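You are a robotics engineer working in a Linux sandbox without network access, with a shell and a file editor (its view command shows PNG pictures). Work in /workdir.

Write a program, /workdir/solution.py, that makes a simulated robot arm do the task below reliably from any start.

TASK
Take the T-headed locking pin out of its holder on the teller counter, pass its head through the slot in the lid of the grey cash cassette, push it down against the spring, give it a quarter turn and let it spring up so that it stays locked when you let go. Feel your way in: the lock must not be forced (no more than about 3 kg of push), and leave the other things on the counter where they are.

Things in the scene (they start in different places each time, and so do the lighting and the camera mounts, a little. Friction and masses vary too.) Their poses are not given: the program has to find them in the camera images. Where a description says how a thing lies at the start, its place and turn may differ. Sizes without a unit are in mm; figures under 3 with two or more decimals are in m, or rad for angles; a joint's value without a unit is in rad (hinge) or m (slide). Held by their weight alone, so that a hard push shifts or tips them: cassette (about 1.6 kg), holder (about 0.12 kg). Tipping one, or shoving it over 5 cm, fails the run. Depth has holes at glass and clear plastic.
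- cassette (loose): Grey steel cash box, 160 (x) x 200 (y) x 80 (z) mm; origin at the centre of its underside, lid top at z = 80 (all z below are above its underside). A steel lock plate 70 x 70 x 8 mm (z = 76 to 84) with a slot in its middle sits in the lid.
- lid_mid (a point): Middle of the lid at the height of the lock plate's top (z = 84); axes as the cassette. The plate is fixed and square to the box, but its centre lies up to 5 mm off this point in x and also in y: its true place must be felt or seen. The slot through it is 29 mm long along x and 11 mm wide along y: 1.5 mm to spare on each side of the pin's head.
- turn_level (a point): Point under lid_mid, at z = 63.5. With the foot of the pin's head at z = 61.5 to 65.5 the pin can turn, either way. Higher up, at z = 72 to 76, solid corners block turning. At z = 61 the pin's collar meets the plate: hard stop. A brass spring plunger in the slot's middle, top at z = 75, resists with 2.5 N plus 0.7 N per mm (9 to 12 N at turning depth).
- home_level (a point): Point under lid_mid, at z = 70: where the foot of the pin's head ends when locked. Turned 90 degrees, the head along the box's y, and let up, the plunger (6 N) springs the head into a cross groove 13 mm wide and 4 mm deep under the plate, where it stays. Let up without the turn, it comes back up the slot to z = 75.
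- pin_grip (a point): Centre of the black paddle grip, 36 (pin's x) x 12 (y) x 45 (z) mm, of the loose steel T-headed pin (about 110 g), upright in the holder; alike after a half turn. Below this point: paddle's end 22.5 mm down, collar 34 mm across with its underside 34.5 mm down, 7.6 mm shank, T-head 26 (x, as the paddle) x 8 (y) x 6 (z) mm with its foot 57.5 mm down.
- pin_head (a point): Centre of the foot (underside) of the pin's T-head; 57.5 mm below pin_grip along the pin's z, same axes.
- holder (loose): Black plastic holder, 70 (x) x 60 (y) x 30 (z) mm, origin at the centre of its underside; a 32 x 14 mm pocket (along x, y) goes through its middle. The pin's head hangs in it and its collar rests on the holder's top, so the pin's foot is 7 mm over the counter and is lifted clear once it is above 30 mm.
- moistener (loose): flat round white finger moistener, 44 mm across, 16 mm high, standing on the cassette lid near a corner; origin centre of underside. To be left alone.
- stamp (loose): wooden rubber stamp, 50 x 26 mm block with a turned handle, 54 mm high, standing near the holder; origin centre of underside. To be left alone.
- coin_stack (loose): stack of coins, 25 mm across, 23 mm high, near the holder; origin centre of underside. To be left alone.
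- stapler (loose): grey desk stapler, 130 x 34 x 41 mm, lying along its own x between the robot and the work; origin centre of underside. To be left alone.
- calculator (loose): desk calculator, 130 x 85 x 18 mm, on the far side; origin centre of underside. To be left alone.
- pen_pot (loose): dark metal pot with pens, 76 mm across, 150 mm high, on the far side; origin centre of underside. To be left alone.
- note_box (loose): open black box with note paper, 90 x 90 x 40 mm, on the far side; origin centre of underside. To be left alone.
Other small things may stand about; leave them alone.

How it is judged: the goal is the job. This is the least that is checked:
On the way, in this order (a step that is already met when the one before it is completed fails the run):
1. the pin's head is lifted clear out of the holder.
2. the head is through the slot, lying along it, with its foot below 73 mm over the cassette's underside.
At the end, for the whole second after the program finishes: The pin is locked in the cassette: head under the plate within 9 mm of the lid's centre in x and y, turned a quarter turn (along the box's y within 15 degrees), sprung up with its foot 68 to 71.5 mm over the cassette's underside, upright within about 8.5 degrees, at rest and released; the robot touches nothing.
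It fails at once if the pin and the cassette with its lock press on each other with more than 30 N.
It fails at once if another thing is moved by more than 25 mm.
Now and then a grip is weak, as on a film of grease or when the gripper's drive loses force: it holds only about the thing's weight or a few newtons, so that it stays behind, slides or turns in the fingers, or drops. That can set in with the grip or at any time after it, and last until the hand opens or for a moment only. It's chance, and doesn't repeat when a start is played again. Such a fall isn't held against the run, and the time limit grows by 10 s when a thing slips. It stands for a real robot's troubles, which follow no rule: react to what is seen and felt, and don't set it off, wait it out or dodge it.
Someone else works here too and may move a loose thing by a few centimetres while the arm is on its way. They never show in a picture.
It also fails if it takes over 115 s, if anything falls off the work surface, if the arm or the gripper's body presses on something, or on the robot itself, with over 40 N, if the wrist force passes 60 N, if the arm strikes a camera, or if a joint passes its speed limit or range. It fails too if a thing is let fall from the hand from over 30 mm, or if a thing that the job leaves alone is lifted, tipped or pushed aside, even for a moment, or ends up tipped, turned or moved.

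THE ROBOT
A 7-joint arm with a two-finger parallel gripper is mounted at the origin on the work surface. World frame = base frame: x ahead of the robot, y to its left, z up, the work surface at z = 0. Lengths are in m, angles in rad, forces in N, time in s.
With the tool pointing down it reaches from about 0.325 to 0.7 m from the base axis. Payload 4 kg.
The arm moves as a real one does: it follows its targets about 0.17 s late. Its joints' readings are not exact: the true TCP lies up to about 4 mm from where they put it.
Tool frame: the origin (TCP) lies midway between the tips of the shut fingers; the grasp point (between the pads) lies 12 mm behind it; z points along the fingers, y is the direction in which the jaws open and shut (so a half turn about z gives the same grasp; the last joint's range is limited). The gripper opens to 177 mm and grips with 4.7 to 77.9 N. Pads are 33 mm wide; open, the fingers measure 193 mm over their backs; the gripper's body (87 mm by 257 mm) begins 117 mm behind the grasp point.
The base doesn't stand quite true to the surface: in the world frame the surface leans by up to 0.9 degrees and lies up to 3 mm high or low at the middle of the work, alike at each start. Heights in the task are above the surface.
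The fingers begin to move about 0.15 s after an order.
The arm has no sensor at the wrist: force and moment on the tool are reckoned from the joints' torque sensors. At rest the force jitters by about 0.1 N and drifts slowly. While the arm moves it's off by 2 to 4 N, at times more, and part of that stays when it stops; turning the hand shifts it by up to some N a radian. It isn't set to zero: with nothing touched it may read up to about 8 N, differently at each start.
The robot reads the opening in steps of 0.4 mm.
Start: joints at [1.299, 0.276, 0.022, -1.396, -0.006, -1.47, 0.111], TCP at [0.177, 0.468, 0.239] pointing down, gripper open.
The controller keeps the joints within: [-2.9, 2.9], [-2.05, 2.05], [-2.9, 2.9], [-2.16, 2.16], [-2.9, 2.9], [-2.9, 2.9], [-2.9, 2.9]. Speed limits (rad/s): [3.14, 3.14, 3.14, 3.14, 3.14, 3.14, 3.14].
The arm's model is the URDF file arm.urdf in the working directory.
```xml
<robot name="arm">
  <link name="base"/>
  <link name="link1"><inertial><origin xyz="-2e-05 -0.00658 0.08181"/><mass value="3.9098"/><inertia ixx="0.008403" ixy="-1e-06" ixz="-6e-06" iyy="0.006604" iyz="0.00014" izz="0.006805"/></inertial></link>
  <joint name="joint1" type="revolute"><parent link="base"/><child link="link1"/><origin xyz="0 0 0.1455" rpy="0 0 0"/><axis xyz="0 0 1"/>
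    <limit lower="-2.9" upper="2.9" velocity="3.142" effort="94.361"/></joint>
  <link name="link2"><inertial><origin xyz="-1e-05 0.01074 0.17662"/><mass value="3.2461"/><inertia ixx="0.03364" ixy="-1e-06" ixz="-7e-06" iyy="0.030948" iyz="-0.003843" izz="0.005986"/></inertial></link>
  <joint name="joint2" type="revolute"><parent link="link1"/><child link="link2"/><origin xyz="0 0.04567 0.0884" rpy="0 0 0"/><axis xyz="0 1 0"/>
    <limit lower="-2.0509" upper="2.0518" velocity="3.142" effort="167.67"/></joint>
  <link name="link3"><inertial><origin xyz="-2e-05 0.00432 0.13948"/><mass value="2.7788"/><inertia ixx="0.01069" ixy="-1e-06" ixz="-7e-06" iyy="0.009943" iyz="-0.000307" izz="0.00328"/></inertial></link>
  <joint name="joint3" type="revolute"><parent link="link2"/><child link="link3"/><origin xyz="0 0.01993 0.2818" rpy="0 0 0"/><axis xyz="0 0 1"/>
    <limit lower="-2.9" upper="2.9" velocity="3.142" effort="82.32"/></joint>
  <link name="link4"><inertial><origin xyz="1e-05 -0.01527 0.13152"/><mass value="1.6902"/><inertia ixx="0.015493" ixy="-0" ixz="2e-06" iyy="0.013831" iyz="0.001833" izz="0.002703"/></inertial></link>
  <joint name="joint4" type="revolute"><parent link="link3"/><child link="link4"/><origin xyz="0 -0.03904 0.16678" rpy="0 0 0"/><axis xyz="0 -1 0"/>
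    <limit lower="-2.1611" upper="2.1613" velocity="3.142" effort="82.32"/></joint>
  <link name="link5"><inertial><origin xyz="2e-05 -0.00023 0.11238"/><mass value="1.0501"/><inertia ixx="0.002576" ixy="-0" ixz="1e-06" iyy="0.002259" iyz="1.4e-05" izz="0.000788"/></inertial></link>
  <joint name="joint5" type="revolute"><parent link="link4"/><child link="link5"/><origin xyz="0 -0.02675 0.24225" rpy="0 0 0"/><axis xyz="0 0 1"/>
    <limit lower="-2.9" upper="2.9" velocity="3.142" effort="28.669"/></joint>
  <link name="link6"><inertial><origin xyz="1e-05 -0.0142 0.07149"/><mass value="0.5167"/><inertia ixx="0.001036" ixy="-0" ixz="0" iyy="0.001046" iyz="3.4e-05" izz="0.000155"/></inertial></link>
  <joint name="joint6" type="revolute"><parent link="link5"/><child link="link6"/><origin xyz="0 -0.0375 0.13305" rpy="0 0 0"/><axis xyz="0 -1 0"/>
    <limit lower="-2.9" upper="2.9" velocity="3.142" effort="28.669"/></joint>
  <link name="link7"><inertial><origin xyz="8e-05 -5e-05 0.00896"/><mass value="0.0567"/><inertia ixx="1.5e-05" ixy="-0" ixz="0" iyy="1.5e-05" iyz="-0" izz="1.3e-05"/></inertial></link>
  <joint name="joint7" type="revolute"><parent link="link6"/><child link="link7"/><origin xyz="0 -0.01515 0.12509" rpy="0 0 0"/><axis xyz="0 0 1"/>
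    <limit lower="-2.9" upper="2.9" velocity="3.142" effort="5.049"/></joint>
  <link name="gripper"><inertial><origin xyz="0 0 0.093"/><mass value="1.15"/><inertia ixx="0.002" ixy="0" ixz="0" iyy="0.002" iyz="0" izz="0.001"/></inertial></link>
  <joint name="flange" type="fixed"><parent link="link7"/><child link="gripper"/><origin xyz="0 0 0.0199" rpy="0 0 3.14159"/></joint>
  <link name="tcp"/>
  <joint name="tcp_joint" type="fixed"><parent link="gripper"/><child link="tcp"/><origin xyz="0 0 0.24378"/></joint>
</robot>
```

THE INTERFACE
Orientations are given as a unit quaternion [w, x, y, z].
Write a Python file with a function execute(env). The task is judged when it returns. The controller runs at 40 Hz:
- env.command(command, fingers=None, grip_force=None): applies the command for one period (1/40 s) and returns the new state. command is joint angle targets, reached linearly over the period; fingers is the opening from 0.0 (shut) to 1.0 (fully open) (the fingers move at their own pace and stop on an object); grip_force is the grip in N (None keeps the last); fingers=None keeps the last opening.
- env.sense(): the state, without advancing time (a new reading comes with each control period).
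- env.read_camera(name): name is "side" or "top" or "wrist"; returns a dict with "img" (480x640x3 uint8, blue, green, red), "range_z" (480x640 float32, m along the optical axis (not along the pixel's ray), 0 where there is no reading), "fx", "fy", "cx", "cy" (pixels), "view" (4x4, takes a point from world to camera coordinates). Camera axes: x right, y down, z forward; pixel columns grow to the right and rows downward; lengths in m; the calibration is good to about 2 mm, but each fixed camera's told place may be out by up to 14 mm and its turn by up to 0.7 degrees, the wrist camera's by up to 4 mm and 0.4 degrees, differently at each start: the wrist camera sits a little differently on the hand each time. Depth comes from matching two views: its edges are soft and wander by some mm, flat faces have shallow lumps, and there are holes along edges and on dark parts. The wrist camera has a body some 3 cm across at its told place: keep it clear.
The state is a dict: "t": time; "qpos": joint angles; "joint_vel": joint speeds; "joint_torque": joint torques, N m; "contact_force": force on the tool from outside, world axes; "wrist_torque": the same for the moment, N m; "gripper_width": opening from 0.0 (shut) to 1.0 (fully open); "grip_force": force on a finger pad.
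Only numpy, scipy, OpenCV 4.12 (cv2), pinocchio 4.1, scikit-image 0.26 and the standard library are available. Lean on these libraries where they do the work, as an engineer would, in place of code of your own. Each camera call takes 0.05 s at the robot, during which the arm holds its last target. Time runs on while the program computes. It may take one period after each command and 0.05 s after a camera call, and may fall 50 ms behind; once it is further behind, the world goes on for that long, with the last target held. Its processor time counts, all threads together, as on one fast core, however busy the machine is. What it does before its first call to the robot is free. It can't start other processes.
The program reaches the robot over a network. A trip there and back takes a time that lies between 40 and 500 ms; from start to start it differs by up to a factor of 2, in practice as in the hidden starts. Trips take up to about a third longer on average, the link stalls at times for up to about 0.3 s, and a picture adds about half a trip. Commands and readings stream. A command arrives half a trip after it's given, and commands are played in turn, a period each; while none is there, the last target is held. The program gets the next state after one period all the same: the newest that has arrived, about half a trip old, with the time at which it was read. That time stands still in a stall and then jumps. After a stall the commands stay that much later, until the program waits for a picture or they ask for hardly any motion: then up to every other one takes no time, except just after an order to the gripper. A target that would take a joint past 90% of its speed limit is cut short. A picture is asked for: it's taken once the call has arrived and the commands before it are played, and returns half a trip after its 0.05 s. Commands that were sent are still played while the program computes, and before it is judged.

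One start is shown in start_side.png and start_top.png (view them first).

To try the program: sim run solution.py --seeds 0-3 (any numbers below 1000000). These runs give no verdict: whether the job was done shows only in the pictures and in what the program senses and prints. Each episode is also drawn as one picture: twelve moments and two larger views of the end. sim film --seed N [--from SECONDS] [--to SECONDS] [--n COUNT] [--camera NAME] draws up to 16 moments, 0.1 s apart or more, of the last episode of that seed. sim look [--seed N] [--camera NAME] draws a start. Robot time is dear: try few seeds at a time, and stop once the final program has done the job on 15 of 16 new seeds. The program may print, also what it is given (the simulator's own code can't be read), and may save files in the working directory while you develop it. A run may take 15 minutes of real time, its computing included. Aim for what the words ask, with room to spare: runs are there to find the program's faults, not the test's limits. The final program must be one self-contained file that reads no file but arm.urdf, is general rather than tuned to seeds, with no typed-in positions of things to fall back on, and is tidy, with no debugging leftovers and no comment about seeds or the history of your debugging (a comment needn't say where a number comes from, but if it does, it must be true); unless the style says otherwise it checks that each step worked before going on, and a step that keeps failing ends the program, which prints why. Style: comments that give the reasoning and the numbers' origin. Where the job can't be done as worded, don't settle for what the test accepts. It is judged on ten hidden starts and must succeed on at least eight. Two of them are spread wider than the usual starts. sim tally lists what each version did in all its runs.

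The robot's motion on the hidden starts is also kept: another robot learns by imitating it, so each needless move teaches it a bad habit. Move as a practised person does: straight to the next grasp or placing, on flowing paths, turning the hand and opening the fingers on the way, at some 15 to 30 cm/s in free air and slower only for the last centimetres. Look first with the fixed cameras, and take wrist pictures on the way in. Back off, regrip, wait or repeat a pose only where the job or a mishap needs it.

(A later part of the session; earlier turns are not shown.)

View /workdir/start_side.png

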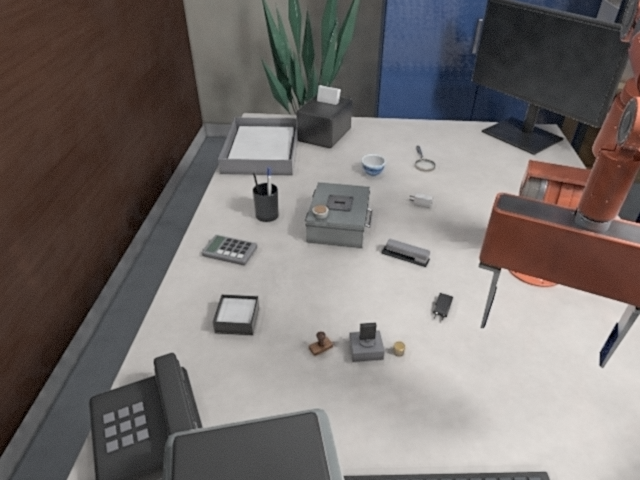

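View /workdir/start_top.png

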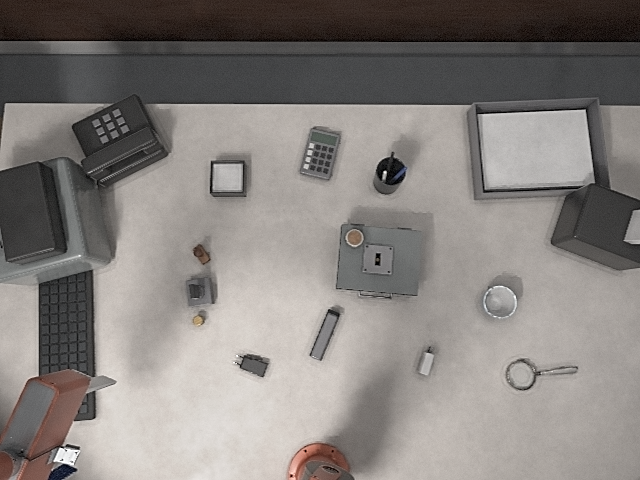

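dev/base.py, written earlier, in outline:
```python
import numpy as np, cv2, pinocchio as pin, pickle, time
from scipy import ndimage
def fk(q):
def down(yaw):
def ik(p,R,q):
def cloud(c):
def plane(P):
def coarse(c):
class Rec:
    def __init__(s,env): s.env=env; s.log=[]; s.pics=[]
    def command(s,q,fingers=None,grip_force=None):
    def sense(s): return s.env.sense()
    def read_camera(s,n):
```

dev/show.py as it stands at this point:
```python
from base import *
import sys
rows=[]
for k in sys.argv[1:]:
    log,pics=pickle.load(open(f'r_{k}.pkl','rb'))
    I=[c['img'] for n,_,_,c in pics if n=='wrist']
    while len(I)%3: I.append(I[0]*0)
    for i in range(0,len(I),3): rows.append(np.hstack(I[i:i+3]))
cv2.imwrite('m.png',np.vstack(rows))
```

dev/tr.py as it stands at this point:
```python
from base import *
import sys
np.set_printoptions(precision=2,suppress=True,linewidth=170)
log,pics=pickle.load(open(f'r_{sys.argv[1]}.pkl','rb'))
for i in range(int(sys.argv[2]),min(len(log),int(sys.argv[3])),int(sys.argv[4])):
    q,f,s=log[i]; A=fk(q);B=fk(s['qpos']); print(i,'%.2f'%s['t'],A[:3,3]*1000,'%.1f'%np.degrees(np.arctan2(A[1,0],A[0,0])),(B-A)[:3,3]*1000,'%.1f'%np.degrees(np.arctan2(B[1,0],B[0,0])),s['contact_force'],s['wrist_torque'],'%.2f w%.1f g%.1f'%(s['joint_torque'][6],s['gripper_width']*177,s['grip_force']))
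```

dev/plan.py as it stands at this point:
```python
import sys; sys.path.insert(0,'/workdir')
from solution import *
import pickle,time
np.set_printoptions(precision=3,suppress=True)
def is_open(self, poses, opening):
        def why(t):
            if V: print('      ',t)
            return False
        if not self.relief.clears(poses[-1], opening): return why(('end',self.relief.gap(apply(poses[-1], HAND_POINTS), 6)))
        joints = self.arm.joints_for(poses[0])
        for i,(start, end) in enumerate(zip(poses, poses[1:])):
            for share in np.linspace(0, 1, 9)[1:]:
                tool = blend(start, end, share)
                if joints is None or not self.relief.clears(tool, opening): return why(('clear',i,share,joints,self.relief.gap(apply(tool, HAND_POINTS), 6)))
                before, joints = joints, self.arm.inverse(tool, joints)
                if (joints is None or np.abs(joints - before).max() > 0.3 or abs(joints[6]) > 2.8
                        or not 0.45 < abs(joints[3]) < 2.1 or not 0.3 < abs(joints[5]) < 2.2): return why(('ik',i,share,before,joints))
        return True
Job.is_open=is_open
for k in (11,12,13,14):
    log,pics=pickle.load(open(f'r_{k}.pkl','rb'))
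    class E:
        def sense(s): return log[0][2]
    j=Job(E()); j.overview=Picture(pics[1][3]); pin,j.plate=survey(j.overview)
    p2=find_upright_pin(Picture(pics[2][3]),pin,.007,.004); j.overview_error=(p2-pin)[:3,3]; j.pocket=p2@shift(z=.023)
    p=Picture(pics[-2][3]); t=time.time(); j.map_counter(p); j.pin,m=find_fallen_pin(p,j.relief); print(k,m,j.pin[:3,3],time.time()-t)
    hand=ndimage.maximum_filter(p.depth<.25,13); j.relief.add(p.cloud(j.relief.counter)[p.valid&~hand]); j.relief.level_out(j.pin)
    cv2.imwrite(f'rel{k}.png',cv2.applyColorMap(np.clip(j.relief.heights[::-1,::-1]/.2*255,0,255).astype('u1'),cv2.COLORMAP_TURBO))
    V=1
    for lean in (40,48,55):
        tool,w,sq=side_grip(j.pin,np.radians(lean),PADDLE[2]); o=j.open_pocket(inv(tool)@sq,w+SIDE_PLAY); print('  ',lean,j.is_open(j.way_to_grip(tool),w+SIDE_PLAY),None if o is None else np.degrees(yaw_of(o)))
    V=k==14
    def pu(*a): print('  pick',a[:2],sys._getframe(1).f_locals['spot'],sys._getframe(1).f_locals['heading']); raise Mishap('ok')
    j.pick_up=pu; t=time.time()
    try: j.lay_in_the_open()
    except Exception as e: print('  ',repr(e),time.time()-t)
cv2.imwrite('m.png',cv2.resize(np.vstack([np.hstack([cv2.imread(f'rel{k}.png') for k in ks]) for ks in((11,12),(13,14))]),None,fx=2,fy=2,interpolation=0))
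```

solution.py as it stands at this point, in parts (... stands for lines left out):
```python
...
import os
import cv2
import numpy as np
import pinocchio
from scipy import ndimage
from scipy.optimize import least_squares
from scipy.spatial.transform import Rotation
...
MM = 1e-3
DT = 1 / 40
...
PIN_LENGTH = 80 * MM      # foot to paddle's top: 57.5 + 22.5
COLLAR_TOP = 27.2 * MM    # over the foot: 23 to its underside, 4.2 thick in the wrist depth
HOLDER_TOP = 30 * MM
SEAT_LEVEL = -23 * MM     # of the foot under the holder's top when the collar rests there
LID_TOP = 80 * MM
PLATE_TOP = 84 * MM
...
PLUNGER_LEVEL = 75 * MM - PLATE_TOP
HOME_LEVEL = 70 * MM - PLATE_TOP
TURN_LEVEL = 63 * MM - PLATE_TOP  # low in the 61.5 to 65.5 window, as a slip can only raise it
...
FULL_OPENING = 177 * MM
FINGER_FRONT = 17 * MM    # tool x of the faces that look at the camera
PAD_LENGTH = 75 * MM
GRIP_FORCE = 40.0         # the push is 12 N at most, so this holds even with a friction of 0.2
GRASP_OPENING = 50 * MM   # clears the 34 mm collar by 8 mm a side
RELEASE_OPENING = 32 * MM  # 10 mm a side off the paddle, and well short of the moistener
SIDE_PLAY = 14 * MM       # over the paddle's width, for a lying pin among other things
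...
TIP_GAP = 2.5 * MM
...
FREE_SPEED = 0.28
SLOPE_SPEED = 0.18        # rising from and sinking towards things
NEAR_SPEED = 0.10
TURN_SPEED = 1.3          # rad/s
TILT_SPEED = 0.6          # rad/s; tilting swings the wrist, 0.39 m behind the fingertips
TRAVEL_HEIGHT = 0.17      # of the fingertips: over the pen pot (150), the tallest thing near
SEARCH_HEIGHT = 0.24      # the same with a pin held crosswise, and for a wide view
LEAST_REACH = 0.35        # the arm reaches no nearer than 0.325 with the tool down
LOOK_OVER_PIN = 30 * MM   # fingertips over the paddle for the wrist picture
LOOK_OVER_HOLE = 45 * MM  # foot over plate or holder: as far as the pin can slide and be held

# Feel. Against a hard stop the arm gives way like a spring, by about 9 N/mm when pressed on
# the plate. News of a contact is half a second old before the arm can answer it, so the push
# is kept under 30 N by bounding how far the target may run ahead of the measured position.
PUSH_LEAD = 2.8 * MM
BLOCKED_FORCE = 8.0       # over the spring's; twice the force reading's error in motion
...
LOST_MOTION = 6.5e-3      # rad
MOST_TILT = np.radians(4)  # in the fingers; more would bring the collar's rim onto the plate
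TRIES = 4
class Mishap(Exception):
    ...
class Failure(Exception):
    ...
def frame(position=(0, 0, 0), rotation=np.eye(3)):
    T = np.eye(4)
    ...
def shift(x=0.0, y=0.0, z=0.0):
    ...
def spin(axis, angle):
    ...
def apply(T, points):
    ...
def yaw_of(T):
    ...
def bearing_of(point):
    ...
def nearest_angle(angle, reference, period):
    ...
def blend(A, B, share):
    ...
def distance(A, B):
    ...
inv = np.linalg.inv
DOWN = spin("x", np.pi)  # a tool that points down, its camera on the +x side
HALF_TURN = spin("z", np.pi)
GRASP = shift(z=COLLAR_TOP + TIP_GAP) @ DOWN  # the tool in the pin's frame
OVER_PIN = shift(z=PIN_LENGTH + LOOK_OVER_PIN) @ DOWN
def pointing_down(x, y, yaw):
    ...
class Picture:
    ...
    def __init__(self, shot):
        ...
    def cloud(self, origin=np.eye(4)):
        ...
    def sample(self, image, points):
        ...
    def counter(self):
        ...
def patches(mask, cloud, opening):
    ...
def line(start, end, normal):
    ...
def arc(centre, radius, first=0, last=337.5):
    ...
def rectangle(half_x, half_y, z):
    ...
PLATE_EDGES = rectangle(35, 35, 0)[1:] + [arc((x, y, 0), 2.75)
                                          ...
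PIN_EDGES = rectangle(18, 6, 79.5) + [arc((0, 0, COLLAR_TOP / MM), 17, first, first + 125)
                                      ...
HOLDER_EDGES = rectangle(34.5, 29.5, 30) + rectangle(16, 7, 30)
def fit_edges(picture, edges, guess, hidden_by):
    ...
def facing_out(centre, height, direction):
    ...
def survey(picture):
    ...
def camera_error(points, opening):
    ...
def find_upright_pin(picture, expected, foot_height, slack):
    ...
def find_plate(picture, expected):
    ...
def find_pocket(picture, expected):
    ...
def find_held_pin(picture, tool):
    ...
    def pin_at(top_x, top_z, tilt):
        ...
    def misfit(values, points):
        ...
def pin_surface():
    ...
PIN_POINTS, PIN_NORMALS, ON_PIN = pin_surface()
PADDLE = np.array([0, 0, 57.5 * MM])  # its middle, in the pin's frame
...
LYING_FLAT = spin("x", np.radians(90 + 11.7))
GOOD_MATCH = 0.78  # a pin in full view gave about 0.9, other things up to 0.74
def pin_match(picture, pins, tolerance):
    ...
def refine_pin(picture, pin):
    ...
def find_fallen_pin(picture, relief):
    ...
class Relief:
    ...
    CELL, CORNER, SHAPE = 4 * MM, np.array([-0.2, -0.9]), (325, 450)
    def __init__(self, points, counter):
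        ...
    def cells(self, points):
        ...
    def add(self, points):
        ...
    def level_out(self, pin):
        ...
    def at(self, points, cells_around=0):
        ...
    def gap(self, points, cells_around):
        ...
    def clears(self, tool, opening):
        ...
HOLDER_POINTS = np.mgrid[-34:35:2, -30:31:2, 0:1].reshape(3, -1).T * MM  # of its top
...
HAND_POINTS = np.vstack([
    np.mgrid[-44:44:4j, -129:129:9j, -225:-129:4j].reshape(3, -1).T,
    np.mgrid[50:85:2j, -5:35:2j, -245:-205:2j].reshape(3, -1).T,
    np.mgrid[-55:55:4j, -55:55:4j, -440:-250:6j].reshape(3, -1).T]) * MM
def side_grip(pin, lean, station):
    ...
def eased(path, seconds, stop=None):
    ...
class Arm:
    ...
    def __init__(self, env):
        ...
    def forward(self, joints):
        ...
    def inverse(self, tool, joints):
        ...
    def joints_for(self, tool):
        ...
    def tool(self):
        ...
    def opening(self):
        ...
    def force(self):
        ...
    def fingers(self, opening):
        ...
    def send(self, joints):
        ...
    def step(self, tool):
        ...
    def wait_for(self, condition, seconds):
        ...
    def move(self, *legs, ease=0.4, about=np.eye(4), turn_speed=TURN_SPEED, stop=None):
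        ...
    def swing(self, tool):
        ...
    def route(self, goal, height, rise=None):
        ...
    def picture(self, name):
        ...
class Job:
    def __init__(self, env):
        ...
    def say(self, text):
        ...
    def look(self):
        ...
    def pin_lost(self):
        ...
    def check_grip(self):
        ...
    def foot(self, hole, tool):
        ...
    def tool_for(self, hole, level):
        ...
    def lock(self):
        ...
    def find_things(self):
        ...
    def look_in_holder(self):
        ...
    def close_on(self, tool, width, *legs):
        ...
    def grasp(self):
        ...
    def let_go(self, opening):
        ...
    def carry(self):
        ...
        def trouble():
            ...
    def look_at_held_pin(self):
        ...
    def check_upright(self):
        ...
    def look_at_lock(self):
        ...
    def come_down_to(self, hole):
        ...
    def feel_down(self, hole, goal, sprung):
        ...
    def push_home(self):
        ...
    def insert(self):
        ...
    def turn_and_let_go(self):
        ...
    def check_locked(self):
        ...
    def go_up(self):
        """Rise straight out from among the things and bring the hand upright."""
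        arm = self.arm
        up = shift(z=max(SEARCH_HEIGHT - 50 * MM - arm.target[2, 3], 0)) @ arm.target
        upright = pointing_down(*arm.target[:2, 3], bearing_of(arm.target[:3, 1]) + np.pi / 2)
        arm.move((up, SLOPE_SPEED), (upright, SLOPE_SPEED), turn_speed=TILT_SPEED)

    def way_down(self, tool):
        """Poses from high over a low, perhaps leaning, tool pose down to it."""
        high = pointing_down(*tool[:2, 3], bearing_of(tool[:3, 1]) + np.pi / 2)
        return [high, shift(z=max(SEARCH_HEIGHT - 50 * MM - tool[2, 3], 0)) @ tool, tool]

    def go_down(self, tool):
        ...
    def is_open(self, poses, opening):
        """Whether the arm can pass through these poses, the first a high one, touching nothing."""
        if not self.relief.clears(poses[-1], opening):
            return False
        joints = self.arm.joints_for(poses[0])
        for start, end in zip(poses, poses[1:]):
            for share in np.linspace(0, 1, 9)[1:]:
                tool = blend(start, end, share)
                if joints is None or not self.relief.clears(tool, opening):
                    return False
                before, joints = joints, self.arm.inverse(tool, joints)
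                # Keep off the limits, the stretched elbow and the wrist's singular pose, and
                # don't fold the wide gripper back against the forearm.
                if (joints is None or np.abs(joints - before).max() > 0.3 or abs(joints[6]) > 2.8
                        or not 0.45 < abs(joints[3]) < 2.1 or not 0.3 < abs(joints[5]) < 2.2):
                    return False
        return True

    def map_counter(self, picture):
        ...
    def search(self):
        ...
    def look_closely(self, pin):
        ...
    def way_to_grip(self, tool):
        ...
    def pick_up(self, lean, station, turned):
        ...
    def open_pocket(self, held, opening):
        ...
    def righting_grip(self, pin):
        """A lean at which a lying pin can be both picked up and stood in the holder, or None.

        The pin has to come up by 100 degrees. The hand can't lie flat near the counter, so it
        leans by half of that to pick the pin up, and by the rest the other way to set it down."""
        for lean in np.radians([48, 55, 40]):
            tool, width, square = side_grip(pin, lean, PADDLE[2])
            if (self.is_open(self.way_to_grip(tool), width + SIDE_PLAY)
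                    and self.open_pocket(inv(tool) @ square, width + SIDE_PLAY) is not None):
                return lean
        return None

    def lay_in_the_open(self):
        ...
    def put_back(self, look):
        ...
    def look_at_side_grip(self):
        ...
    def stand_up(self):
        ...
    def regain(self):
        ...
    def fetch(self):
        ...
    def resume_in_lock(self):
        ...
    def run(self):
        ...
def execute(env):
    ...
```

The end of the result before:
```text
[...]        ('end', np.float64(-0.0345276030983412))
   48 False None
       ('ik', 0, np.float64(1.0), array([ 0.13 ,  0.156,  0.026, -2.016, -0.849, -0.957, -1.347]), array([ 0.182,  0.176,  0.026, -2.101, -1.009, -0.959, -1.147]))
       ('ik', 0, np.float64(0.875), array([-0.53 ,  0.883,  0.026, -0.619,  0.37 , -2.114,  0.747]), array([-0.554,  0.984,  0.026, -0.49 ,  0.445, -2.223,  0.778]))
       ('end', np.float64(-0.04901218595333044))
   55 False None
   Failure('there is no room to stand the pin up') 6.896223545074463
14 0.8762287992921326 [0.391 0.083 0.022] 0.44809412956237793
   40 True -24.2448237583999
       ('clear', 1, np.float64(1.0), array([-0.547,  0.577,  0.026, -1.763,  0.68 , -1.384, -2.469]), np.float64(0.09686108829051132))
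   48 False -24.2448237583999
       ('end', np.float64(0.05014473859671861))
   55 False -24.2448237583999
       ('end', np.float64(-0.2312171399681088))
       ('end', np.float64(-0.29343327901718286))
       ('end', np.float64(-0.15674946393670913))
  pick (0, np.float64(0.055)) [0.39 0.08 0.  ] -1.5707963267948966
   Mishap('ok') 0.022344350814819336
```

```bash
cd /workdir; python3 - <<'E'
s=open('solution.py').read()
s=s.replace('''        return [high, shift(z=max(SEARCH_HEIGHT - 50 * MM - tool[2, 3], 0)) @ tool, tool]''','''        return [high, shift(z=max(LEAN_HEIGHT - tool[2, 3], 0)) @ tool, tool]''')
s=s.replace("max(SEARCH_HEIGHT - 50 * MM - arm.target[2, 3], 0)","max(LEAN_HEIGHT - arm.target[2, 3], 0)")
s=s.replace("LEAST_REACH =","LEAN_HEIGHT = 0.16        # the hand leans only above this, clear of the cassette and its lid\nLEAST_REACH =",1)
s=s.replace('''> 0.3 or abs(joints[6]) > 2.8
                        or not 0.45 < abs(joints[3]) < 2.1 or not 0.3 < abs(joints[5]) < 2.2):''','''> 0.4 or abs(joints[6]) > 2.8
                        or not 0.35 < abs(joints[3]) < 2.12 or not 0.3 < abs(joints[5]) < 2.3):''')
s=s.replace("np.radians([48, 55, 40])","np.radians([50, 57, 64, 42])")
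open('solution.py','w').write(s)
E
cd dev; sed -i 's/^Job.is_open=is_open//; s/(40,48,55)/(42,50,57,64)/' plan.py; cat >> plan.py <<'E'
rng=np.random.default_rng(1); j.relief.heights[:]=0; j.relief.spread={}; R=[]
for i in range(150):
    j.pocket=shift(rng.uniform(.39,.66),rng.uniform(-.33,.33),.03)@spin('z',rng.uniform(-.7,.7))
    if np.linalg.norm(j.pocket[:2,3])>.7: continue
    r=[]
    for lean in (42,50,57,64):
        tool,w,sq=side_grip(LYING_FLAT,np.radians(lean),PADDLE[2]); r.append(j.open_pocket(inv(tool)@sq,.05) is not None)
    R.append(r)
    if not any(r): print(j.pocket[:2,3],np.degrees(yaw_of(j.pocket)))
print(np.mean(R,0))
E
OMP_NUM_THREADS=1 python3 plan.py
```

```text
11 0.7276885621776936 [0.561 0.076 0.025] 0.5034141540527344
   42 False 26.53511011316919
   50 False 26.53511011316919
   57 False 26.53511011316919
   64 False 26.53511011316919
  pick (0, np.float64(0.046)) [0.42 0.11 0.  ] -1.5707963267948966
   Mishap('ok') 0.024582386016845703
12 0.934993556351165 [ 0.464 -0.335  0.111] 0.4227564334869385
   42 False None
   50 False 152.7003738588933
   57 False 152.7003738588933
   64 False 152.7003738588933
  pick (0, np.float64(0.037)) [ 0.66 -0.22  0.  ] 2.0943951023931953
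   Mishap('ok') 0.14268279075622559
13 0.8986912717605414 [0.645 0.135 0.019] 0.3935832977294922
   42 False None
   50 False None
   57 False None
   64 False -155.15650632920756
  pick (0, np.float64(0.046)) [ 0.42 -0.1   0.  ] -2.0943951023931953
   Mishap('ok') 2.176983118057251
14 0.8762287992921326 [0.391 0.083 0.022] 0.4298386573791504
   42 True -24.2448237583999
   50 False -24.2448237583999
   57 False -24.2448237583999
   64 False -24.2448237583999
  pick (0, np.float64(0.055)) [0.39 0.08 0.  ] -1.5707963267948966
   Mishap('ok') 0.022576570510864258
[ 0.464 -0.325] 11.688869224635546
[ 0.544 -0.225] 36.25911704015345
[0.427 0.319] -39.88668571049262
[ 0.505 -0.249] 37.365979417482706
[0.846 0.913 0.926 0.973]
```

```bash
cd /workdir; cat > dev/inj.py <<'E'
import sys; sys.path.insert(0,'/workdir/dev'); sys.path.insert(0,'/workdir')
from base import Rec
import solution as S, numpy as np, traceback
class Inj(Rec):
    def __init__(s,env,mode,arg): super().__init__(env); s.mode=mode; s.arg=arg; s.n=None; s.weak=False
    def command(s,q,fingers=None,grip_force=None):
        j=s.job; a=j.arm
        if s.n is None and j.held is not None:
            if s.mode in('drop','slide') and S.distance(a.target,j.pin)>s.arg*S.distance(j.plate,j.pin): s.n=0
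            if s.mode=='slot' and S.distance(a.target,j.plate)<.004 and j.foot(j.plate,a.tool)[2]<s.arg: s.n=0
            if s.mode=='weak' and a.target[2,3]>j.pin[2,3]+.04: s.n=99; s.weak=True
            if s.mode=='miss' and S.distance(a.target,j.plate)<.03 and j.foot(j.plate,a.target)[2]<.035: s.n=99; j.plate=j.plate@S.shift(y=s.arg)
            if s.n is not None: print('   INJECT',s.mode,round(a.state['t'],1))
        if s.n is not None and s.n<50:
            if s.n==0: fingers=(.0135 if s.mode=='slide' else .016)/.177
            if s.n==(3 if s.mode=='slide' else 14): fingers=0.
            s.n+=1
        if fingers: s.weak=False
        st=super().command(q,fingers,grip_force)
        return dict(st,grip_force=2.4) if s.weak else st
def make(mode,arg):
    def execute(env):
        env=Inj(env,mode,arg)
        try:
            env.job=j=S.Job(env); j.run()
        except (S.Failure,S.Mishap) as e: j.say(f'giving up: {e}')
        except Exception: print(traceback.format_exc())
        finally: env.save()
    return execute
E
cat > dev/go.sh <<'E'
#!/bin/bash
# mode arg seeds
f=/workdir/dev/i_$1.py
printf "import sys; sys.path.insert(0,'/workdir/dev')\nfrom inj import make\nexecute=make('$1',$2)\n" > $f
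cd /workdir; sim run $f --seeds $3
E
chmod +x dev/go.sh; dev/go.sh drop 0.6 11-12
```

```text
seed 11: ran (31.62 s, 3.91 s of it while the program computed)
  peaks (forces smoothed over 0.04 s; joint_speed as a share of its limit): {'wrist_N': 3.47, 'joint_speed': 0.41}
  printed:
       cam [-2.87  1.52  2.15]
       pin off [16.5 14.5  3.4] 3.5 [ 0.398 -0.24   0.01 ]
      7.3 s  pin gripped
       INJECT drop 9.2
     10.2 s  the pin slipped out of the fingers
       search [0.46  0.158] 0.5804888616881195 [0.51  0.104 0.066]
       search [0.331 0.155] 0.7155674826179736 [ 0.279 -0.015  0.029]
       search [ 0.349 -0.027] 0.6081992011308115 [ 0.277 -0.015  0.03 ]
       search [ 0.349 -0.027] 0.6382968529907446 [ 0.431 -0.048  0.028]
       search [ 0.349 -0.029] 0.6164213598645869 [ 0.431 -0.046  0.027]
       search [ 0.349 -0.029] 0.614908141763836 [0.387 0.162 0.064]
       search [0.381 0.202] 0.5807592427097352 [0.391 0.166 0.067]
       search [0.463 0.311] 0.602233425646816 [0.451 0.365 0.066]
       search [0.458 0.007] 0.671282040892444 [0.645 0.227 0.028]
       search [0.628 0.204] 0.5060449616228657 [0.725 0.313 0.021]
     29.7 s  giving up: the pin is nowhere to be seen
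    saved 15
seed 12: ran (65.58 s, 1.11 s of it while the program computed)
  peaks (forces smoothed over 0.04 s; joint_speed as a share of its limit): {'wrist_N': 8.37, 'joint_speed': 0.45}
  printed:
       cam [ 1.62  0.58 -2.87]
       pin off [ 3.7 -3.9  2.8] -12.3 [0.528 0.252 0.01 ]
      5.9 s  pin gripped
       INJECT drop 7.8
      8.9 s  the pin slipped out of the fingers
       search [ 0.457 -0.176] 0.8050848618606384 [ 0.524 -0.098  0.025]
     11.2 s  the pin is lying on its side
       close 0.9576919047873955 [ 0.5236 -0.0984  0.0247] [ -0.1  78.7 -11.3]
       close 0.9414072184017419 [ 0.4713 -0.1553  0.0247] [  0.4  78.9 -11. ]
       close 0.7531755815819625 [ 0.4696 -0.153   0.023 ] [  0.6  78.8 -11.1]
       side 0.4822948401495033 [-1.5 -0.2 -0.4] [-0.2  1.5  1.6]
       pocket [-7.2  5.1  0.7]
     44.3 s  pin stood in its holder
       pin off [-5.7  2.7 -0.5] 1.7 [0.529 0.249 0.01 ]
     52.0 s  pin gripped
       held [  0.25 -50.13  -0.16] 810
       plate off [-0.  -1.6  0.5] 0.2 [ 0.4766 -0.2894  0.0877]
       held [  0.61 -50.26  -0.14] 893
       foot True [  0.3   -0.14 -20.76] 9.124099225701274
     59.6 s  head through the slot, foot at 63.2 mm
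       up [  1.     0.88 -18.59] 5.492854567144365
       plate2 [ 0.45 -0.74  0.09]
     64.0 s  pin let go: foot at 69.3 mm, turned 90 degrees, paddle 0.5 mm off the slot's middle
     64.0 s  locked
    saved 16
seed 11 drawn, picture: /workdir/pics/film_18_11.png
seed 12 drawn, picture: /workdir/pics/film_18_12.png
2 run
```

View /workdir/pics/film_18_12.png

```bash
cd /workdir/dev; python3 show.py 15 16; python3 -c "
import cv2;a=cv2.imread('m.png');cv2.imwrite('m.png',cv2.resize(a,None,fx=.7,fy=.7,interpolation=3))"; python3 tr.py 15 290 360 3
```

View /workdir/dev/m.png

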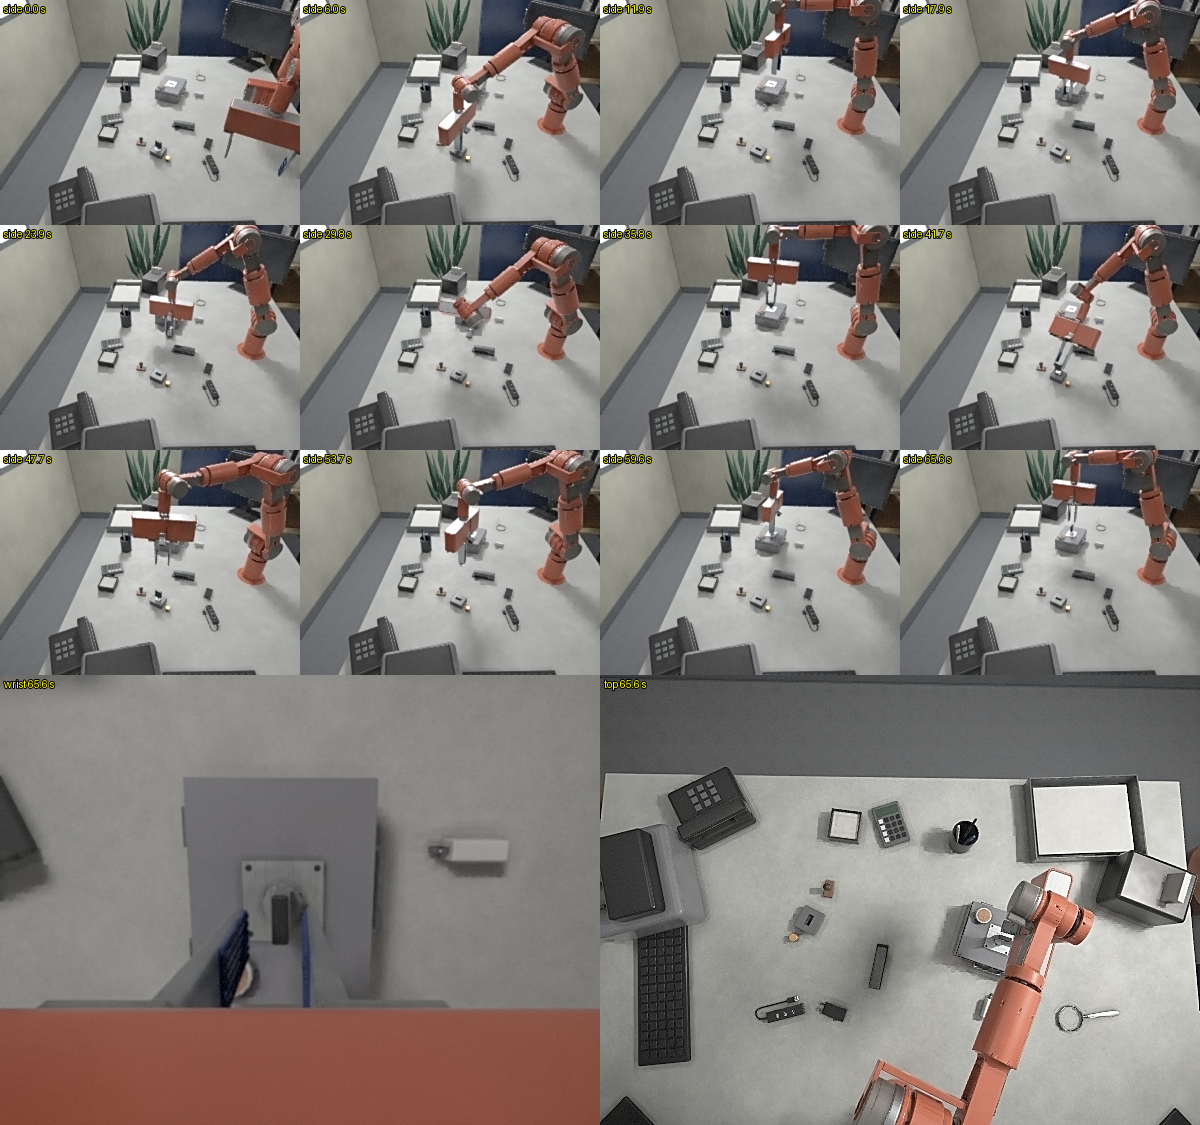

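```text
290 8.81 [443.7  -38.3  177.07] -24.8 [ -28.63 -129.8    -7.04] -24.0 [-5.02  1.89 -3.36] [-0.08  0.06  0.09] 0.24 w12.0 g40.0
293 8.90 [448.22 -17.94 177.07] -25.0 [ -27.55 -127.09   -2.9 ] -24.2 [-4.42  1.72 -3.62] [-0.06  0.08  0.07] 0.24 w12.0 g40.0
296 8.97 [452.73   2.42 177.07] -25.1 [ -27.04 -130.06   -1.01] -24.3 [-5.32  1.58 -3.73] [-0.05  0.03  0.05] 0.19 w12.0 g40.0
299 9.04 [457.25  22.78 177.07] -25.2 [ -26.18 -130.38    0.09] -24.4 [-4.5   0.58 -2.92] [-0.03  0.    0.  ] 0.21 w12.0 g40.0
302 9.12 [461.77  43.14 177.07] -25.4 [ -25.69 -128.13    0.22] -24.6 [-4.58  0.46 -3.19] [-0.03 -0.02 -0.01] 0.13 w12.0 g40.0
305 9.20 [466.29  63.5  177.07] -25.5 [ -26.98 -128.06    0.23] -24.7 [-4.06  0.7  -3.13] [-0.03 -0.01  0.01] 0.16 w12.0 g40.0
308 9.28 [470.8   83.85 177.07] -25.6 [ -28.35 -125.64    0.44] -24.8 [-3.58  2.2  -3.74] [-0.04  0.08  0.09] 0.28 w12.0 g40.0
311 9.36 [475.32 104.21 177.07] -25.8 [ -29.01 -125.44    0.6 ] -24.9 [-4.1   2.53 -3.09] [-0.06  0.04  0.11] 0.30 w12.0 g40.0
314 9.43 [479.84 124.57 177.07] -25.9 [ -29.42 -127.46    0.7 ] -25.0 [-5.34  3.24 -3.26] [-0.06 -0.    0.14] 0.32 w12.0 g40.0
317 9.47 [484.36 144.93 177.07] -26.1 [ -31.42 -136.32    0.73] -25.0 [-5.37  2.97 -3.53] [-0.06  0.01  0.11] 0.24 w12.0 g40.0
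320 9.54 [488.87 165.29 177.07] -26.2 [ -31.45 -135.94    0.76] -25.1 [-5.34  3.18 -4.73] [0.02 0.08 0.1 ] 0.25 w12.0 g40.0
323 9.65 [493.35 185.49 176.95] -26.3 [ -29.38 -126.81    1.01] -25.3 [-3.84  2.79 -1.53] [-0.06 -0.01  0.12] 0.28 w13.8 g0.0
326 9.72 [497.59 204.6  175.99] -26.5 [ -29.5  -127.77    2.13] -25.5 [-4.37  3.84 -1.68] [-0.08 -0.    0.17] 0.32 w15.6 g0.0
329 9.78 [501.23 221.   173.43] -26.6 [ -29.68 -128.29    4.71] -25.6 [-4.43  3.73 -1.08] [-0.09 -0.04  0.16] 0.35 w16.0 g0.0
332 9.85 [503.91 233.05 169.57] -26.7 [ -27.91 -119.88    8.59] -25.7 [-5.11  2.81 -1.21] [-0.07 -0.03  0.11] 0.26 w16.0 g0.0
335 9.93 [505.48 240.17 165.72] -26.7 [ -24.59 -104.24   12.45] -25.9 [-6.41  1.69 -1.55] [-0.04 -0.05  0.04] 0.21 w16.0 g0.0
338 10.03 [506.19 243.34 163.15] -26.7 [-19.84 -82.4   14.94] -26.0 [-6.84  4.43 -2.05] [0.01 0.01 0.14] 0.31 w9.1 g0.0
341 10.09 [506.4  244.29 162.2 ] -26.7 [-15.29 -66.48  15.75] -26.2 [-4.43  3.36 -1.46] [-0.06 -0.08  0.13] 0.34 w2.2 g0.0
344 10.17 [506.42 244.4  162.08] -26.7 [-11.59 -48.42  15.11] -26.3 [-3.9   1.45  0.05] [-0.03 -0.07  0.03] 0.19 w0.4 g0.0
347 10.23 [506.42 244.4  162.18] -26.7 [ -8.37 -33.52  13.33] -26.4 [-2.94  1.96 -0.28] [ 0.01 -0.06  0.04] 0.21 w0.4 g0.0
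350 10.28 [506.42 244.4  163.64] -26.7 [ -6.38 -23.76   9.96] -26.4 [-2.6   3.15 -0.32] [ 0.01 -0.03  0.1 ] 0.24 w0.4 g0.0
353 10.36 [506.42 244.4  168.65] -26.7 [ -4.3 -12.8   1.4] -26.5 [-2.5   4.17 -1.4 ] [0.02 0.   0.15] 0.34 w0.4 g0.0
356 10.47 [506.42 244.4  178.01] -26.7 [ -2.97  -4.64 -12.66] -26.6 [-3.47  4.05 -2.73] [-0.02  0.06  0.15] 0.31 w0.4 g0.0
359 10.55 [506.42 244.4  190.23] -26.7 [ -1.71  -1.93 -26.77] -26.7 [-3.43  3.81 -3.01] [-0.04  0.06  0.15] 0.31 w0.4 g0.0
```

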